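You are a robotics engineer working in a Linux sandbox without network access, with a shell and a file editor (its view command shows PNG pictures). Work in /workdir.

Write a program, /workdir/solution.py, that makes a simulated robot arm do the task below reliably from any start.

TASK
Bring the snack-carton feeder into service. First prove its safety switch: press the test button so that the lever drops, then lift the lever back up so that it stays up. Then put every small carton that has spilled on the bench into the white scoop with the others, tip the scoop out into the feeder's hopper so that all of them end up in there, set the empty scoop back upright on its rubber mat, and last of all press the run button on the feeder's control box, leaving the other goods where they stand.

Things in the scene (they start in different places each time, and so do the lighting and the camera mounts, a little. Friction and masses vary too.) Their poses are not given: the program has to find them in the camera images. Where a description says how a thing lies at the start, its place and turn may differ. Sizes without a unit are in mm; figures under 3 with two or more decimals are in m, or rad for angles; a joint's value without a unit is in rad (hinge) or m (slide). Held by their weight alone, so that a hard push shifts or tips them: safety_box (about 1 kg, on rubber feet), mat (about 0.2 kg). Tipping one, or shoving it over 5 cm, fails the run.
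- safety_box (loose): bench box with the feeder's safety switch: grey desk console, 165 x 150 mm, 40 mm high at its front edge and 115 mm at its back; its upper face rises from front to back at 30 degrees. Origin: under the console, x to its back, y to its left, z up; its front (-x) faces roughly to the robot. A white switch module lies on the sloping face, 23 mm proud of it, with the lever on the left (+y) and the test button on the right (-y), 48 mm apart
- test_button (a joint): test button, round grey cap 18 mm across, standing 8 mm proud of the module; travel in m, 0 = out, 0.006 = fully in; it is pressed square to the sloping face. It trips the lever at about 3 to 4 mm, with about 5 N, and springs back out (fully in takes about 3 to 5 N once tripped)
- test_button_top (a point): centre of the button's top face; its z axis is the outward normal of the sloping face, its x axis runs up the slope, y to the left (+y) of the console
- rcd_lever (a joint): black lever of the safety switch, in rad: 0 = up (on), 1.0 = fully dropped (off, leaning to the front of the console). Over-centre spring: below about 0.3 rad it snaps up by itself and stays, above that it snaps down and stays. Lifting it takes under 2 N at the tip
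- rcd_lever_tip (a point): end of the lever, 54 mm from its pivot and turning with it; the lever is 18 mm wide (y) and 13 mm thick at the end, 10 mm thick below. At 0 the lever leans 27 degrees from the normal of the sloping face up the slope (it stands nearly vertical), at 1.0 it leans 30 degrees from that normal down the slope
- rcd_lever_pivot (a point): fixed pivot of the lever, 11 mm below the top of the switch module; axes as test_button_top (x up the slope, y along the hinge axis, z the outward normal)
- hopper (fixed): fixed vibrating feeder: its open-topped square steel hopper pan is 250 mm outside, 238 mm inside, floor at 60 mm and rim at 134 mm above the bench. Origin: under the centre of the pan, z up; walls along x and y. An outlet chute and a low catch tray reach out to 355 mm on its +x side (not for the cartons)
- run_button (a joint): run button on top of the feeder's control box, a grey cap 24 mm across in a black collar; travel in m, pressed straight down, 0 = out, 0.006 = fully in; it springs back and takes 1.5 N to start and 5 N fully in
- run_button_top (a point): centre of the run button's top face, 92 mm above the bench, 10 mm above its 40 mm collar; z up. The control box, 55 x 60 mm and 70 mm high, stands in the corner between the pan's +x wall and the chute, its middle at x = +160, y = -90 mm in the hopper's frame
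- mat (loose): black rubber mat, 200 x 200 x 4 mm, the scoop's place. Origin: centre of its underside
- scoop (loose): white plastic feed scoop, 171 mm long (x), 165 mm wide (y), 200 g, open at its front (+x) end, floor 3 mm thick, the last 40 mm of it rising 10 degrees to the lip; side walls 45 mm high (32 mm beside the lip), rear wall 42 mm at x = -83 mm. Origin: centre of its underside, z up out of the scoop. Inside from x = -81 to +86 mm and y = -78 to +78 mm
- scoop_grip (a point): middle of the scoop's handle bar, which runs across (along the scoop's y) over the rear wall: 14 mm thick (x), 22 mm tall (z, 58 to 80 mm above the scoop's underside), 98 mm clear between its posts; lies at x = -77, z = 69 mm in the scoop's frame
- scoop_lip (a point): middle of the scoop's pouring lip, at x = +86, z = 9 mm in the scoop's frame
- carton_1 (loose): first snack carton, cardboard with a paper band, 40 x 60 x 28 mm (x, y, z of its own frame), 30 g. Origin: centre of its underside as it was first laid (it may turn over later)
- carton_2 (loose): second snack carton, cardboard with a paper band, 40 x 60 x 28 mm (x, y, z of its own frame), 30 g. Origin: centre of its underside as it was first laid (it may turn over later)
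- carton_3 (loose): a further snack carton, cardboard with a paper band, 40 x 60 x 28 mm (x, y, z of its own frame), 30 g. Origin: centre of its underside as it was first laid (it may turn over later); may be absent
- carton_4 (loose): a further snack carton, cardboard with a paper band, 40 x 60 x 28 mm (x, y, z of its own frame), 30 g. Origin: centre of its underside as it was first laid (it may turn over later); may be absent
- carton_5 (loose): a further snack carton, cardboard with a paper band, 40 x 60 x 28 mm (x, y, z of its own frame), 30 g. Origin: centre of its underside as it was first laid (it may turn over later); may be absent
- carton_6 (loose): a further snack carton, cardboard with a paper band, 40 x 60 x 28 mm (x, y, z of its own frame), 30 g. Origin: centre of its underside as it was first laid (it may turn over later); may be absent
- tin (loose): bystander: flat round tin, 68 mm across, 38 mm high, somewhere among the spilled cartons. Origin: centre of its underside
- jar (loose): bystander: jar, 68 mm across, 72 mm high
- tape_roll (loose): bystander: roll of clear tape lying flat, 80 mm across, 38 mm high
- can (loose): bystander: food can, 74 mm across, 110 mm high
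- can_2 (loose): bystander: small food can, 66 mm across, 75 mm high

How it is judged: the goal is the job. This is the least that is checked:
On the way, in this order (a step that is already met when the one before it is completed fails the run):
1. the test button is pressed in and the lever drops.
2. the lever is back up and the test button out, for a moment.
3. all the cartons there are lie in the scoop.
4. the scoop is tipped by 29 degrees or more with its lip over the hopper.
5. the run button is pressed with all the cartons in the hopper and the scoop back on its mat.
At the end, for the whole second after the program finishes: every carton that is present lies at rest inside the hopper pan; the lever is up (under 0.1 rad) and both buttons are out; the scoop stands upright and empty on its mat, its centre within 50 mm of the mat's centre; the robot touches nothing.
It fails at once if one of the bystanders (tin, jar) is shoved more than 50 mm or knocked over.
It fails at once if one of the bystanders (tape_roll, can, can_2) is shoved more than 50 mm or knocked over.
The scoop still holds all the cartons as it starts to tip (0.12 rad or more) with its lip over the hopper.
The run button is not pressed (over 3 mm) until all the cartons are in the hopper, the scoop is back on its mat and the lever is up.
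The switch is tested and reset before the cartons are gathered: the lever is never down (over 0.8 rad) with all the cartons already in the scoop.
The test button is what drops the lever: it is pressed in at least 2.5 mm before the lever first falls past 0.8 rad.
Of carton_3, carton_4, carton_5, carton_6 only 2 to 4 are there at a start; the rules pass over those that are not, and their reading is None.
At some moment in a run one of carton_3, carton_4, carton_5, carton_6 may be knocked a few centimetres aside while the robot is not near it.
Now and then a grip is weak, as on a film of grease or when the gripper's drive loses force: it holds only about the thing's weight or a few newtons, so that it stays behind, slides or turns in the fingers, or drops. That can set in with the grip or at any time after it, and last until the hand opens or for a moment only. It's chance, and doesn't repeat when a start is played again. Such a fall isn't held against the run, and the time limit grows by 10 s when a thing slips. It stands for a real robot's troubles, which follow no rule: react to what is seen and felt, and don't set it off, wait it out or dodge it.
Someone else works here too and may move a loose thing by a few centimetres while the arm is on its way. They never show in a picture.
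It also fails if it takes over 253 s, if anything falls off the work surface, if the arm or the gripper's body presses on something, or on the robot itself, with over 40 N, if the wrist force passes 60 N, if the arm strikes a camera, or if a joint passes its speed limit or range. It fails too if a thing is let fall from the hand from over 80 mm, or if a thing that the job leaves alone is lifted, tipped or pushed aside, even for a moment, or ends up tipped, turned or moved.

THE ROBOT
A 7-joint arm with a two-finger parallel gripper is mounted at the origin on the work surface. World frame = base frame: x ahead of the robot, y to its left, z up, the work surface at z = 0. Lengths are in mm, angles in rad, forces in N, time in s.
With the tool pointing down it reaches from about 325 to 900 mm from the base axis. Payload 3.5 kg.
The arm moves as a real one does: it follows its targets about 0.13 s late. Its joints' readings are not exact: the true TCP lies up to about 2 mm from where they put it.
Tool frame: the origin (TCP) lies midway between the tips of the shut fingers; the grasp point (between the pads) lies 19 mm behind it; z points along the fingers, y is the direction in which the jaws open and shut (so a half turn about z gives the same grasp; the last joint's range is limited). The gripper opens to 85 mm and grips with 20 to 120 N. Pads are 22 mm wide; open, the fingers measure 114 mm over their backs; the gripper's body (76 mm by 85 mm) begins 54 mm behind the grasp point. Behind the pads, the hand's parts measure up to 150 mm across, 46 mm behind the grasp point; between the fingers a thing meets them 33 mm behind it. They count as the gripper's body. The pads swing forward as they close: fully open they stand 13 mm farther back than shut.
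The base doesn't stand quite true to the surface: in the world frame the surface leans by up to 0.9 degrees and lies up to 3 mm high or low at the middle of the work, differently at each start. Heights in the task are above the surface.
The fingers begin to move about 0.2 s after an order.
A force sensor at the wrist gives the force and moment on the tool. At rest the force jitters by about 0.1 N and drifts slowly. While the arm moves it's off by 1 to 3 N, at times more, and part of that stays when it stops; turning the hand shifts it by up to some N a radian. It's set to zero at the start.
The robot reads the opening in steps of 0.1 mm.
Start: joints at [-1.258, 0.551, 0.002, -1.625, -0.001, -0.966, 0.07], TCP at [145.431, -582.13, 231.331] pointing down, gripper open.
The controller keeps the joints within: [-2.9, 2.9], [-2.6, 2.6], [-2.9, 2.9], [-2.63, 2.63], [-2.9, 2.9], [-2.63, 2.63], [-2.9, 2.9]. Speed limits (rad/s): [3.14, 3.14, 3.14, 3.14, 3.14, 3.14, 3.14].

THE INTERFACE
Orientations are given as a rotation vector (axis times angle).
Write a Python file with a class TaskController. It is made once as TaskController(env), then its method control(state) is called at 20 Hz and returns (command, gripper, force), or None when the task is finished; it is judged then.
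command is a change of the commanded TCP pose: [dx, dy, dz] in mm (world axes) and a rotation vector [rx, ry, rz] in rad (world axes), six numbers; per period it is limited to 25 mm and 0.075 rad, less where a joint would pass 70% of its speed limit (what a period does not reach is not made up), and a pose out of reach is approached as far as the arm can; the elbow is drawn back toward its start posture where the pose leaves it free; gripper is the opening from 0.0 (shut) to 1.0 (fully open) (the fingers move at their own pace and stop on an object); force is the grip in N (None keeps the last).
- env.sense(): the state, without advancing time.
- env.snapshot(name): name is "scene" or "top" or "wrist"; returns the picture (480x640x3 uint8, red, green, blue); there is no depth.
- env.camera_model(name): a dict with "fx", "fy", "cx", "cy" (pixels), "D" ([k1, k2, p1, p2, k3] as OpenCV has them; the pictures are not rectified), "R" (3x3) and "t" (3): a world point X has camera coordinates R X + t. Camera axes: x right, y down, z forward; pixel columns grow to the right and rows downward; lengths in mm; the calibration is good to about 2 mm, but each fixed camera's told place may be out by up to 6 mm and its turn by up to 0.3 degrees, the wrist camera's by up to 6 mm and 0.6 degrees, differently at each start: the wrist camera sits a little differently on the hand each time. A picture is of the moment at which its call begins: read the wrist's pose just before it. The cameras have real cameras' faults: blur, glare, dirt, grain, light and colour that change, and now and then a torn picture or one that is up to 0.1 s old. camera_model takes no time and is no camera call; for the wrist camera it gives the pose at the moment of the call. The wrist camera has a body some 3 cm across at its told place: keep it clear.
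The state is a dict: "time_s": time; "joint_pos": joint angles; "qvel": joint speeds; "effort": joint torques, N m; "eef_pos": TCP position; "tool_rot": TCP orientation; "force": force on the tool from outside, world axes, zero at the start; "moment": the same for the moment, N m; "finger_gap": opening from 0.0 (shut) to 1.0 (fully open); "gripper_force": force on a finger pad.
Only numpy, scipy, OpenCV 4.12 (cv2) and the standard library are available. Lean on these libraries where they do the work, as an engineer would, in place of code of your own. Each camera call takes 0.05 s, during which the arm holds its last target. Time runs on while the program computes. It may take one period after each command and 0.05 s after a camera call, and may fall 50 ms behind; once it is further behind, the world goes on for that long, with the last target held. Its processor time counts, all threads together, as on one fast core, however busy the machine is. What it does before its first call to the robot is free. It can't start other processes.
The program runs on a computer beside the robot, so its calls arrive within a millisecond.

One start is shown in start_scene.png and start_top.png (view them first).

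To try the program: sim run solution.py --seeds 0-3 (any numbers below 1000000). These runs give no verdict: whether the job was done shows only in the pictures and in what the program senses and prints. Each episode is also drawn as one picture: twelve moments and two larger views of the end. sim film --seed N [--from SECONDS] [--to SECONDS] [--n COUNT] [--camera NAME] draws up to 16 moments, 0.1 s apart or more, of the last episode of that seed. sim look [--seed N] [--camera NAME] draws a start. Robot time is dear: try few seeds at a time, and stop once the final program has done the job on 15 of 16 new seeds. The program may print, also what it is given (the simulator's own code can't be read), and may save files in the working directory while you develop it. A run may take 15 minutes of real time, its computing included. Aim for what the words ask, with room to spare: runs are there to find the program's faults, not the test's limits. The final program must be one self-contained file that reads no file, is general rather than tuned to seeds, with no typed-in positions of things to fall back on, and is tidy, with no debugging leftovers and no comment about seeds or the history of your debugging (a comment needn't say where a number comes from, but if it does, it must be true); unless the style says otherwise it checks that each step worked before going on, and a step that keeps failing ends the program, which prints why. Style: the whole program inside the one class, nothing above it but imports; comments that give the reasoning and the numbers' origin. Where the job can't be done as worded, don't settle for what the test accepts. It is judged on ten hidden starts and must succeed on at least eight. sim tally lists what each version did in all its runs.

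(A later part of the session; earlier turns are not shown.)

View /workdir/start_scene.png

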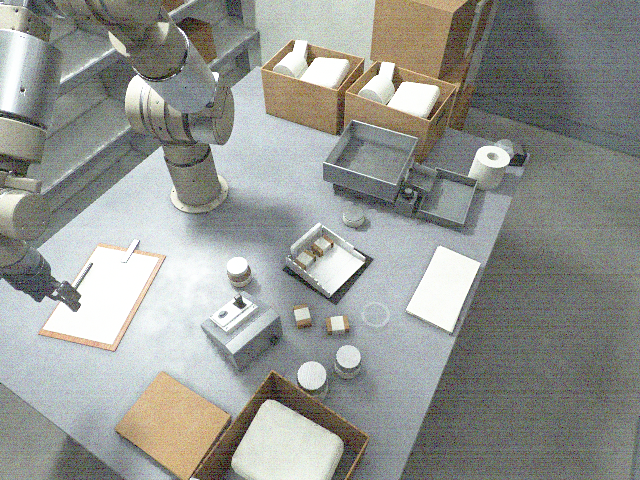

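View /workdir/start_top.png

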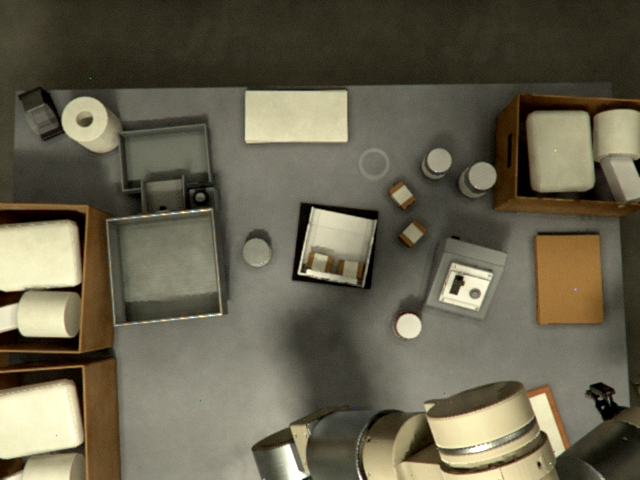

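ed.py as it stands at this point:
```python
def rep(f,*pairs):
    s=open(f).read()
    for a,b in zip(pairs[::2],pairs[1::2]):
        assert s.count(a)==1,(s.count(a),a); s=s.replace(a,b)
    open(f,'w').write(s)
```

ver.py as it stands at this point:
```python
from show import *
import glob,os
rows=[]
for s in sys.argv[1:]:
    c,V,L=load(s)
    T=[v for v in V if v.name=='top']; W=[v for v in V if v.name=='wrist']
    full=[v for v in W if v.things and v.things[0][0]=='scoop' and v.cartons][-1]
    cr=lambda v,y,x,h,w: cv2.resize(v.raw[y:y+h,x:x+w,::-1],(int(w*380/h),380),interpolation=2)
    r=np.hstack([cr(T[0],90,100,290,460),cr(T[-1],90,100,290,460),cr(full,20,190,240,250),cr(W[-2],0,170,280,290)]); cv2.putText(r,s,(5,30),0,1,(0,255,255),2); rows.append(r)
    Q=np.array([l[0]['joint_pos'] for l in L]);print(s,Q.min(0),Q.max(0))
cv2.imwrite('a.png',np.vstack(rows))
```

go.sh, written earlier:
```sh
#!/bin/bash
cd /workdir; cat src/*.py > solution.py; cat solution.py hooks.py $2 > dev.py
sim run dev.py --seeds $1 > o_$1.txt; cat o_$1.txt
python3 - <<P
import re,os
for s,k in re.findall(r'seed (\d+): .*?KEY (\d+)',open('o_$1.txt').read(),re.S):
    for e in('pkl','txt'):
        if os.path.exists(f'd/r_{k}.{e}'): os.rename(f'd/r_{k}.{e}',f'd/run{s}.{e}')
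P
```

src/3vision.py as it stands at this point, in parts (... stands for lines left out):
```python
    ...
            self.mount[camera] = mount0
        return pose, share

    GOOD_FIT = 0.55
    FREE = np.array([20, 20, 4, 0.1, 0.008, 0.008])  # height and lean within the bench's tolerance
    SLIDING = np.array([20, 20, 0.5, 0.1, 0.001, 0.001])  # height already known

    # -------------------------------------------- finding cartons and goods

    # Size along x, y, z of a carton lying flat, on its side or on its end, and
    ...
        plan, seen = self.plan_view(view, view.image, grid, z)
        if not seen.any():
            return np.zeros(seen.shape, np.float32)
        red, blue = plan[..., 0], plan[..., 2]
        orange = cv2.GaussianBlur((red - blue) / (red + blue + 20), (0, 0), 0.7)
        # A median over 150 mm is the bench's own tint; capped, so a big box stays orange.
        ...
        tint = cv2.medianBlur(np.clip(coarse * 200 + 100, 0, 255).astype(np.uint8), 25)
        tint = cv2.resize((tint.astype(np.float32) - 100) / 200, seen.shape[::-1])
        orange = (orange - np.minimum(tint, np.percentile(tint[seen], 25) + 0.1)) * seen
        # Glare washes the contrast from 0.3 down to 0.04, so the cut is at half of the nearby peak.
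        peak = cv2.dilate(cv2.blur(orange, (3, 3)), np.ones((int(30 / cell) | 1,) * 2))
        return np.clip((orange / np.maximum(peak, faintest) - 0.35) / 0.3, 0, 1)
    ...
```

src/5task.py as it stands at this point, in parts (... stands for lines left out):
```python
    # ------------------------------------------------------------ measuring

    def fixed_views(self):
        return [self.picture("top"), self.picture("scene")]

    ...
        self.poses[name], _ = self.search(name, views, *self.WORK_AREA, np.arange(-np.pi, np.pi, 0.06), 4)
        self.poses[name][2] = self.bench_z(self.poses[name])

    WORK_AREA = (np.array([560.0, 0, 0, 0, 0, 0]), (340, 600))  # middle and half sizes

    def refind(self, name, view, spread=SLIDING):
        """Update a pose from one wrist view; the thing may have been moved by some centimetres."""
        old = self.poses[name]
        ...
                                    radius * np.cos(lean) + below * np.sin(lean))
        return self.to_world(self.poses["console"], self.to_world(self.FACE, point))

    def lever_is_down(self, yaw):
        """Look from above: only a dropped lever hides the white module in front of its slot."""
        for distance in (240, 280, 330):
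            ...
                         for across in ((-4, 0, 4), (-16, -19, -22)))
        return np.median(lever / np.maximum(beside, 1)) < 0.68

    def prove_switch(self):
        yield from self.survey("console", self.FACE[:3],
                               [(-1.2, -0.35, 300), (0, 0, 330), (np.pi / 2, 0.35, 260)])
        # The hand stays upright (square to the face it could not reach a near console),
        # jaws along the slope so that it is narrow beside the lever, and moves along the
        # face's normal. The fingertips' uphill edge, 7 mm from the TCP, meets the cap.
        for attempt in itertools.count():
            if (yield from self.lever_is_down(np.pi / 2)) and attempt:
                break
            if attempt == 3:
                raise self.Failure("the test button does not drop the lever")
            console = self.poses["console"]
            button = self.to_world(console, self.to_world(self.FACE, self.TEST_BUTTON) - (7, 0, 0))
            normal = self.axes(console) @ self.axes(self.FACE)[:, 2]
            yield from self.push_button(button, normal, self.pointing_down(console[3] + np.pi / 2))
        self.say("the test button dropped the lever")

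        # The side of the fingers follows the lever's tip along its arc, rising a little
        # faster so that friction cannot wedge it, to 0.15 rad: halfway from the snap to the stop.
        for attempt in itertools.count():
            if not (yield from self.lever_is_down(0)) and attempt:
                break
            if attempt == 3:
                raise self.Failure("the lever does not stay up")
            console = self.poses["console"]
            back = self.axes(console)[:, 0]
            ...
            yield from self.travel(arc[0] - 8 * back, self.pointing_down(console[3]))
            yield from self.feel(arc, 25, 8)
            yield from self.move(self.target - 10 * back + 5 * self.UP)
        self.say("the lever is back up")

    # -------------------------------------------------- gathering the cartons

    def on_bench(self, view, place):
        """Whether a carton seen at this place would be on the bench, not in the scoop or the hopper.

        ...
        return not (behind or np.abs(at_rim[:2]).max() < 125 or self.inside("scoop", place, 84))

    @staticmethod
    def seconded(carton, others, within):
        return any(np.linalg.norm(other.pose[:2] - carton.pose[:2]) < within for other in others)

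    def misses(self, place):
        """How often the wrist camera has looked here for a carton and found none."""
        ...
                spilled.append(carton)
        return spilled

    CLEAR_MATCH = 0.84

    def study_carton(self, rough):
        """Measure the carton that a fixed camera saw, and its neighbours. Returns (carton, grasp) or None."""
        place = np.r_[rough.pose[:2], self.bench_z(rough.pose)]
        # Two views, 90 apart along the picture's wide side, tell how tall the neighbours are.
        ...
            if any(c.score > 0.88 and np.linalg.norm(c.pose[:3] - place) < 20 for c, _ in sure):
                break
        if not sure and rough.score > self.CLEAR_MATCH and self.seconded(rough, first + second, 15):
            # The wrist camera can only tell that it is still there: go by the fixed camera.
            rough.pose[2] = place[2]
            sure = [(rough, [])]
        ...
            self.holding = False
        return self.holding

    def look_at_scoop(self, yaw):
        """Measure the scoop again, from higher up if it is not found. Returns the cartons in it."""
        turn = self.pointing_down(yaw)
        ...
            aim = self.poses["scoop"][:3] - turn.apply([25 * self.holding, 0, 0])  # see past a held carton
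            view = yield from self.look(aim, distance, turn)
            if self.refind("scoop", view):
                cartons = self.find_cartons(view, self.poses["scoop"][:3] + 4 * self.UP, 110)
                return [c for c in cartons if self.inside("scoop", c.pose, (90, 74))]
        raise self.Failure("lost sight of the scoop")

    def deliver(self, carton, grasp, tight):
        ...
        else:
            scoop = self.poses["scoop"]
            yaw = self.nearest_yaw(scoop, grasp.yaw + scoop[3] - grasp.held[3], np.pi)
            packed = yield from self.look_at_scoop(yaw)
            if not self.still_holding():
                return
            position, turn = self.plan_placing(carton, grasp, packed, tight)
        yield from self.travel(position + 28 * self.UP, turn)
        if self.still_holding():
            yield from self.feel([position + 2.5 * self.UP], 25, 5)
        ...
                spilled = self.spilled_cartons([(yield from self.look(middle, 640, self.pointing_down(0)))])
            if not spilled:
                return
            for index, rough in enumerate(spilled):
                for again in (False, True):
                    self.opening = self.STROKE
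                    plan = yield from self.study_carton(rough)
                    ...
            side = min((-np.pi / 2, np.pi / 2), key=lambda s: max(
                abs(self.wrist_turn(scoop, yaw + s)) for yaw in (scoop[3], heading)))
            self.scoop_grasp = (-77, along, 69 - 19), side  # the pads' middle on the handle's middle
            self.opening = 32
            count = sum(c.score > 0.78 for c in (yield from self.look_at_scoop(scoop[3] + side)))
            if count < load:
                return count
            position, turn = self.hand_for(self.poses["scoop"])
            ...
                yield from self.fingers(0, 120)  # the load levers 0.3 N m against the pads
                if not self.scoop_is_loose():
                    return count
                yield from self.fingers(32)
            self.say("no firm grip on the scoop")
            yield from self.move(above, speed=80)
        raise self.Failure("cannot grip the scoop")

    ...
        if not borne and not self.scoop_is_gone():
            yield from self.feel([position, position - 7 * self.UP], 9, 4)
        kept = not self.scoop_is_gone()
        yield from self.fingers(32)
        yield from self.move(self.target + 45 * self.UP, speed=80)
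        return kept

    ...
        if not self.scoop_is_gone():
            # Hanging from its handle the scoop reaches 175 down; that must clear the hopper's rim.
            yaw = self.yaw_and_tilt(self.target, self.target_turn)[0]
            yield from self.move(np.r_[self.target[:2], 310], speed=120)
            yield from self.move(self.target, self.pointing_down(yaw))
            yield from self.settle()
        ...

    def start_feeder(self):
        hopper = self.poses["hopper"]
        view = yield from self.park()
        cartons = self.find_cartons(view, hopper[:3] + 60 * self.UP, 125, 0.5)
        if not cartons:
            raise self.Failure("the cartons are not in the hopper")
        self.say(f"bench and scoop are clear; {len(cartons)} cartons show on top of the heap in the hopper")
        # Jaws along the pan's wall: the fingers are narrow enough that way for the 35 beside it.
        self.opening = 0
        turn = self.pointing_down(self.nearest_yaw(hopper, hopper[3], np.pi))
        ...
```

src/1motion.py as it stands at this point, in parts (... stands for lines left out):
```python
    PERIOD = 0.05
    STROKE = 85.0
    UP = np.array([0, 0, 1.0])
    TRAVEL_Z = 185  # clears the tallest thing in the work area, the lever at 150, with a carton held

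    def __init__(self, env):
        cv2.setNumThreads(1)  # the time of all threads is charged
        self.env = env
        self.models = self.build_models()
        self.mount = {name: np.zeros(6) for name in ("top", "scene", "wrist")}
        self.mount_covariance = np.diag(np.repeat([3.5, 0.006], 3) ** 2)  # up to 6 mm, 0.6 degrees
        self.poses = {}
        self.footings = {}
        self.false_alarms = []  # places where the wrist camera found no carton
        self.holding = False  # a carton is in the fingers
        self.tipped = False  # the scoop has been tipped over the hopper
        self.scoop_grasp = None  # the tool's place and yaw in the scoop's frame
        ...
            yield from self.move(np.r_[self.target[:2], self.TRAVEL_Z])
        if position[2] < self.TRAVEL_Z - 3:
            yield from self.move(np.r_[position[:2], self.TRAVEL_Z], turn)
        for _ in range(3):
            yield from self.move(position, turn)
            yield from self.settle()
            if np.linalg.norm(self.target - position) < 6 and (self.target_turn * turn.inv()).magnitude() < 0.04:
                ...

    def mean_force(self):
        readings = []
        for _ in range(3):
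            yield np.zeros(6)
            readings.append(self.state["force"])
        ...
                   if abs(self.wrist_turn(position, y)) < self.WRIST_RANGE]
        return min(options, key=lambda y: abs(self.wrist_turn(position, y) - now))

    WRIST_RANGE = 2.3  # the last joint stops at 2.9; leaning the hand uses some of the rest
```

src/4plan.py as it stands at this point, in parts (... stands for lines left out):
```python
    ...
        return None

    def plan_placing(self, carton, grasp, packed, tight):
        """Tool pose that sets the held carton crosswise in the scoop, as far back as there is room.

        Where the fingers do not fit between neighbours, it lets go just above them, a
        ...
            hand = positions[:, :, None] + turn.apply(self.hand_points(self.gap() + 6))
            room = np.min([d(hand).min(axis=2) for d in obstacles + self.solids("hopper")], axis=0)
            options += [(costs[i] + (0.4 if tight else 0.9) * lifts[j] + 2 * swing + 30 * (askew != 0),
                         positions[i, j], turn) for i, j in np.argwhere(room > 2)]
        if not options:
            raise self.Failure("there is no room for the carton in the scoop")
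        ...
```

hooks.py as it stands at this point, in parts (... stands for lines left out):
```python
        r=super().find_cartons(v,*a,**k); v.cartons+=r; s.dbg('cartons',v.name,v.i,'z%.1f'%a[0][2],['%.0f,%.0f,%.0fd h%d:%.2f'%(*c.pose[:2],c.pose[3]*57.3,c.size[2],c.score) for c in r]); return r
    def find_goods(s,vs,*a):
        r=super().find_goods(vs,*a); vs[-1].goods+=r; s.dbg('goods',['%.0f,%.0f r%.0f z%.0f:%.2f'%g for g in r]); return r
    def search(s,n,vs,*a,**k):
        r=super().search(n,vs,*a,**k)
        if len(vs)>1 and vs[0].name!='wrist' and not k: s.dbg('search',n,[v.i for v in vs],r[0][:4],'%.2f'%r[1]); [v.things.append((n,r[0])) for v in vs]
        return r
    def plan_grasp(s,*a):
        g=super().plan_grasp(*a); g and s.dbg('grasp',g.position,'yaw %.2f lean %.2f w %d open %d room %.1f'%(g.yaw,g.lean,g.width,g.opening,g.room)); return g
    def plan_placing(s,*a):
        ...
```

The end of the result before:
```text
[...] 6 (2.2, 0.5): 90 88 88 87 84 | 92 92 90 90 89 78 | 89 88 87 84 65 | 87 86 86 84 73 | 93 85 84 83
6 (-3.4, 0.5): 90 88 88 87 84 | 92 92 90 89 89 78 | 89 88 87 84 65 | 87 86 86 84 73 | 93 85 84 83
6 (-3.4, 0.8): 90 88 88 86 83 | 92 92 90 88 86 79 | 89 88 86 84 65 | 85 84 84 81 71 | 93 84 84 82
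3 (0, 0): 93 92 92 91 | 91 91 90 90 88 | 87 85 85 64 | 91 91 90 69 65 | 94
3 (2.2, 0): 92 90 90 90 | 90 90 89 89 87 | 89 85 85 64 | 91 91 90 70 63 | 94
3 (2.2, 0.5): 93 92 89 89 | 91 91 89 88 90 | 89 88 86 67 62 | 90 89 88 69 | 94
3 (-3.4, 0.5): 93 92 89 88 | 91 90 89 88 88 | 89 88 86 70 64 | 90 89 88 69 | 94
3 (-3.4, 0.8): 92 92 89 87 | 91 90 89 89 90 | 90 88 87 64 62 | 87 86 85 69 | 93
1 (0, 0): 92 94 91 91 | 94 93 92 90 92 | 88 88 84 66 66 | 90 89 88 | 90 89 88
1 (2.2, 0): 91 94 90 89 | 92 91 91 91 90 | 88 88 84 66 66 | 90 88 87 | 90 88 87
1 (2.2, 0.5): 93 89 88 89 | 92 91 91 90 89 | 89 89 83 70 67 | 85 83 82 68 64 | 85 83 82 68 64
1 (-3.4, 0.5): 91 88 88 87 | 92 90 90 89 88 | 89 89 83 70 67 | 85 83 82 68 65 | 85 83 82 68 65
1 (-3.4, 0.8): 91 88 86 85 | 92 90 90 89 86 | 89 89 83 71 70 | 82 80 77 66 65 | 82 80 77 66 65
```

```bash
cd /workdir; python3 - <<'E'
from ed import rep
s=open('src/3vision.py').read()
a=s.index("        red, blue =");b=s.index("        # Glare washes")
s=s[:a]+'''        plan = cv2.GaussianBlur(plan, (0, 0), 0.7)
        excess = []
        for channel, cap in ((0, 0.1), (1, 0.06)):  # red over blue, green over blue
            total = plan[..., channel] + plan[..., 2] + 20
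            ratio = (plan[..., channel] - plan[..., 2]) / total
            # A median over 150 mm is the bench's own tint; capped, so a big box stays orange.
            coarse = cv2.resize(ratio, None, fx=cell / 6, fy=cell / 6, interpolation=cv2.INTER_AREA)
            tint = cv2.medianBlur(np.clip(coarse * 300 + 100.5, 0, 255).astype(np.uint8), 25)
            tint = cv2.resize((tint.astype(np.float32) - 100) / 300, seen.shape[::-1])
            excess.append((ratio - np.minimum(tint, np.percentile(tint[seen], 25) + cap)) * total)
        # Overexposure puts red halos in nearby shadows. Cardboard has green as well, and dark
        # places count less, except for the oblique camera, which sees the cartons' shaded sides.
        level = plan[..., 0] + plan[..., 2] + 20
        if view.name != "scene":
            level = (level + np.median(level[seen])) / 2
        orange = np.minimum(excess[0], 2.4 * excess[1]) / level * seen
'''+s[b:]
open('src/3vision.py','w').write(s)

s=open('src/5task.py').read()
a=s.index("    def lever_is_down");b=s.index("    def prove_switch")
s=s[:a]+'''    def look_at_console(self, yaw, aside):
        """Measure the console again from above the lever, from higher up if it is not found."""
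        for distance in (240, 290, 350):
            turn = self.pointing_down(self.poses["console"][3] + yaw)
            view = yield from self.look(self.lever_point(0, 0, aside=aside), distance, turn)
            if self.refind("console", view):
                return view
        raise self.Failure("lost sight of the console")

    def lever_is_down(self):
        """Only a dropped lever hides the white module in front of its slot.

        Its upper face can mirror a lamp, so it is viewed from 60 aside, which shows its dark flank.
        """
        view = yield from self.look_at_console(0, 60)

        def shades(points):
            return self.sample(view.grey, self.project(view, np.array(points)))

        # The darkest shade across a dropped lever's place, on a scale from the black slot (0)
        # to the white strip beside it (1), which has the same steps and shadows.
        slot = self.to_world(self.FACE, [(x, 24, 0) for x in range(-12, 32, 2)])
        black = np.percentile(shades(self.to_world(self.poses["console"], slot)), 25)
        lever, beside = (shades([[self.lever_point(1, radius, -3, y) for y in across]
                                 for radius in range(35, 48, 2)]).min(axis=1) - black
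                         for across in (range(-8, 10), range(-24, -17)))
        return np.median(lever / np.maximum(beside, 1)) < 0.6

'''+s[b:]
open('src/5task.py','w').write(s)
rep('src/5task.py','''        for attempt in itertools.count():
            if (yield from self.lever_is_down(np.pi / 2)) and attempt:
                break
            if attempt == 3:
                raise self.Failure("the test button does not drop the lever")
''','''        for _ in range(3):
            yield from self.look_at_console(np.pi / 2, 0)
''','''        self.say("the test button dropped''','''            if (yield from self.lever_is_down()):
                break
        else:
            raise self.Failure("the test button does not drop the lever")
        self.say("the test button dropped''','''        for attempt in itertools.count():
            if not (yield from self.lever_is_down(0)) and attempt:
                break
            if attempt == 3:
                raise self.Failure("the lever does not stay up")
''','''        for _ in range(3):
''','''        self.say("the lever is back up")''','''            if not (yield from self.lever_is_down()):
                break
        else:
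            raise self.Failure("the lever does not stay up")
        self.say("the lever is back up")''',
'''    def look_at_scoop''','''    def cartons_in_scoop(self, view):
        cartons = self.find_cartons(view, self.poses["scoop"][:3] + 4 * self.UP, 110)
        return [c for c in cartons if self.inside("scoop", c.pose, (90, 74))]

    def remember_packed(self, pose, size):
        scoop = self.poses["scoop"]
        self.packed.append((self.to_local(scoop, pose[:3]), pose[3] - scoop[3], size))

    def with_remembered(self, seen):
        """The cartons seen in the scoop, and those known to be there that glare hides."""
        scoop = self.poses["scoop"]
        known = [SimpleNamespace(pose=np.r_[self.to_world(scoop, place), scoop[3] + yaw, 0, 0], size=size)
                 for place, yaw, size in self.packed]
        clear = [c for c in seen if c.score > 0.78]
        return seen + [c for c in known if not self.seconded(c, clear, 28)]

    def look_at_scoop''','''                cartons = self.find_cartons(view, self.poses["scoop"][:3] + 4 * self.UP, 110)
                return [c for c in cartons if self.inside("scoop", c.pose, (90, 74))]
''','''                return self.cartons_in_scoop(view)
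''',"            packed = yield from self.look_at_scoop(yaw)\n","            packed = self.with_remembered((yield from self.look_at_scoop(yaw)))\n",
'''            position, turn = self.plan_placing(carton, grasp, packed, tight)
''','''            position, turn, spot = self.plan_placing(carton, grasp, packed, tight)
            self.remember_packed(np.r_[spot, self.poses["scoop"][3]], carton.size)
''','''            for index, rough in enumerate(spilled):
''','''            self.packed = []
            for carton in self.cartons_in_scoop(views[0]):
                if carton.score > 0.75:
                    self.remember_packed(carton.pose, carton.size)
            for index, rough in enumerate(spilled):
''','''        view = yield from self.park()
        cartons = self.find_cartons(view, hopper[:3] + 60 * self.UP, 125, 0.5)
        if not cartons:
            raise self.Failure("the cartons are not in the hopper")
        self.say(f"bench and scoop are clear; {len(cartons)} cartons show on top of the heap in the hopper")
''','''        # Cartons in a heap hide one another, so this count is only a lower bound.
        count = max(sum(self.inside("hopper", c.pose, 119)
                        for c in self.find_cartons(view, hopper[:3] + 60 * self.UP, 119))
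                    for view in ((yield from self.park()), self.picture("scene")))
        if not count:
            raise self.Failure("the cartons are not in the hopper")
        self.say(f"bench and scoop are clear, and {count} cartons show in the hopper")
''','''            yield from self.move(np.r_[self.target[:2], 310], speed=120)''','''            yield from self.move(np.r_[self.target[:2], 325], speed=120)''',
'''        yield from self.fingers(32)
        yield from self.park()
''','''        self.opening = 32
        yield from self.park()
''',"that a fixed camera saw, and its neighbours.","seen from afar, and its neighbours.","go by the fixed camera.","go by the far view.",
"    WORK_AREA = (np.array([560.0, 0, 0, 0, 0, 0]), (340, 600))  # middle and half sizes\n\n","",
"    def fixed_views(self):","    WORK_AREA = (np.array([560.0, 0, 0, 0, 0, 0]), (340, 600))  # middle and half sizes\n\n    def fixed_views(self):",
"    CLEAR_MATCH = 0.84\n\n","","    def on_bench(","    CLEAR_MATCH = 0.84  # a carton score that clutter does not reach\n\n    def on_bench(",
'''    def seconded(carton, others, within):
''','''    def seconded(carton, others, within):
        """Whether any of the others lies at nearly the same place."""
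''')
rep('src/4plan.py',"positions[i, j], turn) for","positions[i, j], turn, spots[i]) for",'"""Tool pose that sets the held carton crosswise in the scoop, as far back as there is room.','"""Tool position and turn, and the spot, to set the held carton crosswise far back in the scoop.')
rep('src/1motion.py',"        self.holding = False ","        self.packed = []  # cartons known to be in the scoop, in its frame\n        self.holding = False ",
"        self.poses = {}\n        self.footings = {}\n","        self.poses = {}\n        self.footings = {}  # measured points of the bench\n",
"    WRIST_RANGE = 2.3  # the last joint stops at 2.9; leaning the hand uses some of the rest\n\n","",
"with a carton held\n","with a carton held\n    WRIST_RANGE = 2.3  # the last joint stops at 2.9; leaning the hand uses some of the rest\n")
s=open('src/3vision.py').read()
a=s.index("    GOOD_FIT =");b=s.index("    # -------------------------------------------- finding cartons")
k=s[a:b].replace("0.55\n","0.55  # share of edges met; a right fit has 0.7 or more, a wrong one under 0.4\n");s=s[:a]+s[b:];s=s.replace("    def search(",k+"    def search(")
open('src/3vision.py','w').write(s)
rep('hooks.py',"    def plan_grasp(","""    def lever_is_down(s):
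        m=np.median; 
        g=super().lever_is_down(); r=yield from g
        v=s.V[-1]; sh=lambda P:s.sample(v.grey,s.project(v,np.array(P)))
        b=np.percentile(sh(s.to_world(s.poses['console'],s.to_world(s.FACE,[(x,24,0) for x in range(-12,32,2)]))),25)
        l,e=(sh([[s.lever_point(1,R,-3,y) for y in A] for R in range(35,48,2)]).min(1)-b for A in (range(-8,10),range(-24,-17)))
        s.dbg('lever',r,l/e); return r
    def plan_grasp(""")
rep('ver.py',"W[-2]","W[-1]")
E
./go.sh 25-28; grep -hE "lever |grasp|place|feel \[" d/run2[5-8].txt; python3 ver.py 25 26 27 28
```

View /workdir/a.png

```text
seed 25: ran (152.01 s, 12.41 s of it while the program computed)
  peaks (forces smoothed over 0.04 s; joint_speed as a share of its limit): {'wrist_N': 13.2, 'joint_speed': 0.51}
  printed:
    KEY 05076429
     20.2 s: the test button dropped the lever
     27.2 s: the lever is back up
     56.9 s: put a carton in the scoop
     68.7 s: no firm grip on the carton
     88.8 s: put a carton in the scoop
    118.3 s: lifted the scoop with 4 cartons
    124.2 s: tipped the scoop out
    139.3 s: bench and scoop are clear, and 4 cartons show in the hopper
    147.9 s: pressed the run button 6.5 mm in
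seed 26: ran (176.56 s, 14.31 s of it while the program computed)
  peaks (forces smoothed over 0.04 s; joint_speed as a share of its limit): {'wrist_N': 13.41, 'joint_speed': 0.54}; upsets: ['carton_3 knocked at 50.8 s']
  printed:
    KEY 05149306
     20.5 s: the test button dropped the lever
     27.6 s: the lever is back up
     55.9 s: put a carton in the scoop
     69.6 s: no firm grip on the carton
     88.6 s: put a carton in the scoop
    106.7 s: put a carton in the scoop
    128.3 s: put a carton in the scoop
    144.1 s: lifted the scoop with 4 cartons
    149.5 s: tipped the scoop out
    163.4 s: bench and scoop are clear, and 6 cartons show in the hopper
    172.5 s: pressed the run button 6.5 mm in
seed 27: ran (148.88 s, 12.63 s of it while the program computed)
  peaks (forces smoothed over 0.04 s; joint_speed as a share of its limit): {'wrist_N': 13.18, 'joint_speed': 0.47}; upsets: ['carton_3 was moved 32 mm at 48.8 s']
  printed:
    KEY 05138001
     21.8 s: the test button dropped the lever
     29.8 s: the lever is back up
     59.5 s: put a carton in the scoop
     80.4 s: put a carton in the scoop
    100.8 s: put a carton in the scoop
    116.8 s: lifted the scoop with 5 cartons
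    122.6 s: tipped the scoop out
    136.1 s: bench and scoop are clear, and 4 cartons show in the hopper
    144.8 s: pressed the run button 6.4 mm in
seed 28: ran (182.17 s, 15.57 s of it while the program computed)
  peaks (forces smoothed over 0.04 s; joint_speed as a share of its limit): {'wrist_N': 14.31, 'joint_speed': 0.56}; upsets: ['carton_5 knocked at 27.9 s']
  printed:
    KEY 05404457
     20.3 s: the test button dropped the lever
     27.3 s: the lever is back up
     58.7 s: put a carton in the scoop
     78.5 s: put a carton in the scoop
    101.2 s: put a carton in the scoop
    121.6 s: put a carton in the scoop
    137.0 s: the grip on the scoop is weak; gripping again
    149.5 s: lifted the scoop with 6 cartons
    155.4 s: tipped the scoop out
    169.5 s: bench and scoop are clear, and 5 cartons show in the hopper
    178.1 s: pressed the run button 6.5 mm in
seed 25 drawn, picture: /workdir/pics/film_40_25.png
seed 26 drawn, picture: /workdir/pics/film_40_26.png
seed 27 drawn, picture: /workdir/pics/film_40_27.png
seed 28 drawn, picture: /workdir/pics/film_40_28.png
4 run
 16.8   feel [-3.12  1.22  5.3 ] maxF 12.8
 20.2   lever True [0.22 0.23 0.28 0.43 0.49 0.37 0.29]
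 27.2   lever False [0.67 0.65 0.75 0.91 1.02 1.02 1.03]
 27.2   SAY the lever is back up
 40.7   grasp [ 419.5  -177.5     6.76] yaw 6.84 lean 0.00 w 40 open 60 room 47.8
 51.6   place [ 3.91 42.03 14.12]
 61.0   grasp [430.5  -34.     5.66] yaw 6.25 lean 0.00 w 40 open 60 room 44.7
 74.1   grasp [430.5  -32.5    5.67] yaw 6.28 lean 0.00 w 40 open 60 room 44.8
 83.6   place [  3.91 -41.97  14.12]
131.8   feel [ 0.51 -0.21  8.15] maxF 7.4
147.6   feel [-0.18 -0.13 10.45] maxF 13.2
 17.1   feel [-3.21  0.3   4.95] maxF 12.0
 20.5   lever True [0.06 0.07 0.07 0.08 0.08 0.1  0.15]
 27.6   lever False [1.04 1.04 1.04 1.04 1.03 1.03 1.08]
 27.6   SAY the lever is back up
 41.2   grasp [ 622.5  -192.5     5.18] yaw 5.30 lean 0.00 w 40 open 60 room 15.4
 51.1   place [ -4.89 -41.88  46.12]
 59.9   grasp [ 553.5  -240.      1.61] yaw 0.85 lean 0.00 w 60 open 80 room 27.1
 74.6   grasp [ 553.5  -240.      1.61] yaw 0.85 lean 0.00 w 60 open 80 room 25.2
 83.4   place [ 1.11 42.11 42.52]
 91.7   grasp [ 586.   -105.      4.46] yaw 1.80 lean 0.00 w 40 open 60 room 60.1
101.9   place [ 43.02 -41.98  13.18]
110.5   grasp [ 395.68 -141.71    3.79] yaw 6.08 lean 0.00 w 40 open 60 room 20.9
122.6   place [52.02 58.02 14.76]
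156.8   feel [ 0.07 -0.08  6.7 ] maxF 15.1
172.2   feel [-0.14 -0.12 10.41] maxF 12.9
 17.0   feel [-3.53  1.29  5.59] maxF 12.0
 21.8   lever True [0.27 0.26 0.25 0.29 0.35 0.31 0.3 ]
 29.8   lever False [0.89 0.9  0.91 0.97 1.08 1.08 0.84]
 29.8   SAY the lever is back up
 44.1   grasp [421.5  -85.     6.39] yaw 7.33 lean 0.00 w 40 open 60 room 42.3
 54.7   place [-1.88 42.26 30.12]
 63.4   grasp [ 661.   -116.      7.14] yaw 6.11 lean 0.00 w 40 open 60 room 41.4
 75.2   place [  7.05 -41.89  14.12]
 84.6   grasp [529.  -91.5   6.8] yaw 1.97 lean 0.00 w 40 open 60 room 58.4
 95.1   place [49.1  42.23 30.26]
129.9   feel [ 0.56 -0.38  8.3 ] maxF 6.6
144.4   feel [-0.01 -0.   10.58] maxF 13.3
 16.9   feel [-3.33  0.87  5.22] maxF 13.9
 20.3   lever True [0.52 0.54 0.52 0.51 0.65 0.59 0.52]
 27.3   lever False [0.54 0.71 0.73 0.93 1.01 0.92 1.04]
 27.3   SAY the lever is back up
 42.0   grasp [ 466.72 -299.07    6.7 ] yaw 0.49 lean -0.45 w 60 open 80 room 13.0
 53.6   place [-7.09 42.27 45.6 ]
 62.7   grasp [ 594.   -172.5     7.86] yaw 7.21 lean 0.00 w 40 open 60 room 15.2
 73.4   place [ -1.76 -41.8   34.12]
 82.0   grasp [426.19 169.58   3.64] yaw 4.39 lean -0.15 w 60 open 80 room 10.4
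 95.7   place [50.17 32.03 10.83]
105.3   grasp [ 489.   -161.5     7.22] yaw 6.90 lean 0.00 w 40 open 60 room 59.1
115.9   place [ 52.18 -41.85  30.8 ]
140.2   feel [ 6.02 -1.13 20.04] maxF 12.1
162.9   feel [ 0.17 -0.32  7.42] maxF 6.4
177.8   feel [-0.09 -0.11 10.78] maxF 13.1
25 [-1.26  0.1  -0.43 -2.17 -0.59 -1.62 -2.06] [ 0.97  0.87  0.35 -1.24  0.31 -0.21  2.3 ]
26 [-1.26  0.12 -0.42 -2.18 -0.52 -1.75 -2.25] [ 0.96  0.92  0.41 -1.21  0.32 -0.2   2.42]
27 [-1.26  0.18 -0.38 -2.19 -0.52 -1.82 -2.11] [ 0.9   0.95  0.45 -1.07  0.26 -0.2   2.48]
28 [-1.26  0.03 -0.49 -2.16 -0.55 -1.64 -2.21] [ 1.04  0.99  0.25 -1.33  0.59 -0.16  2.35]
```

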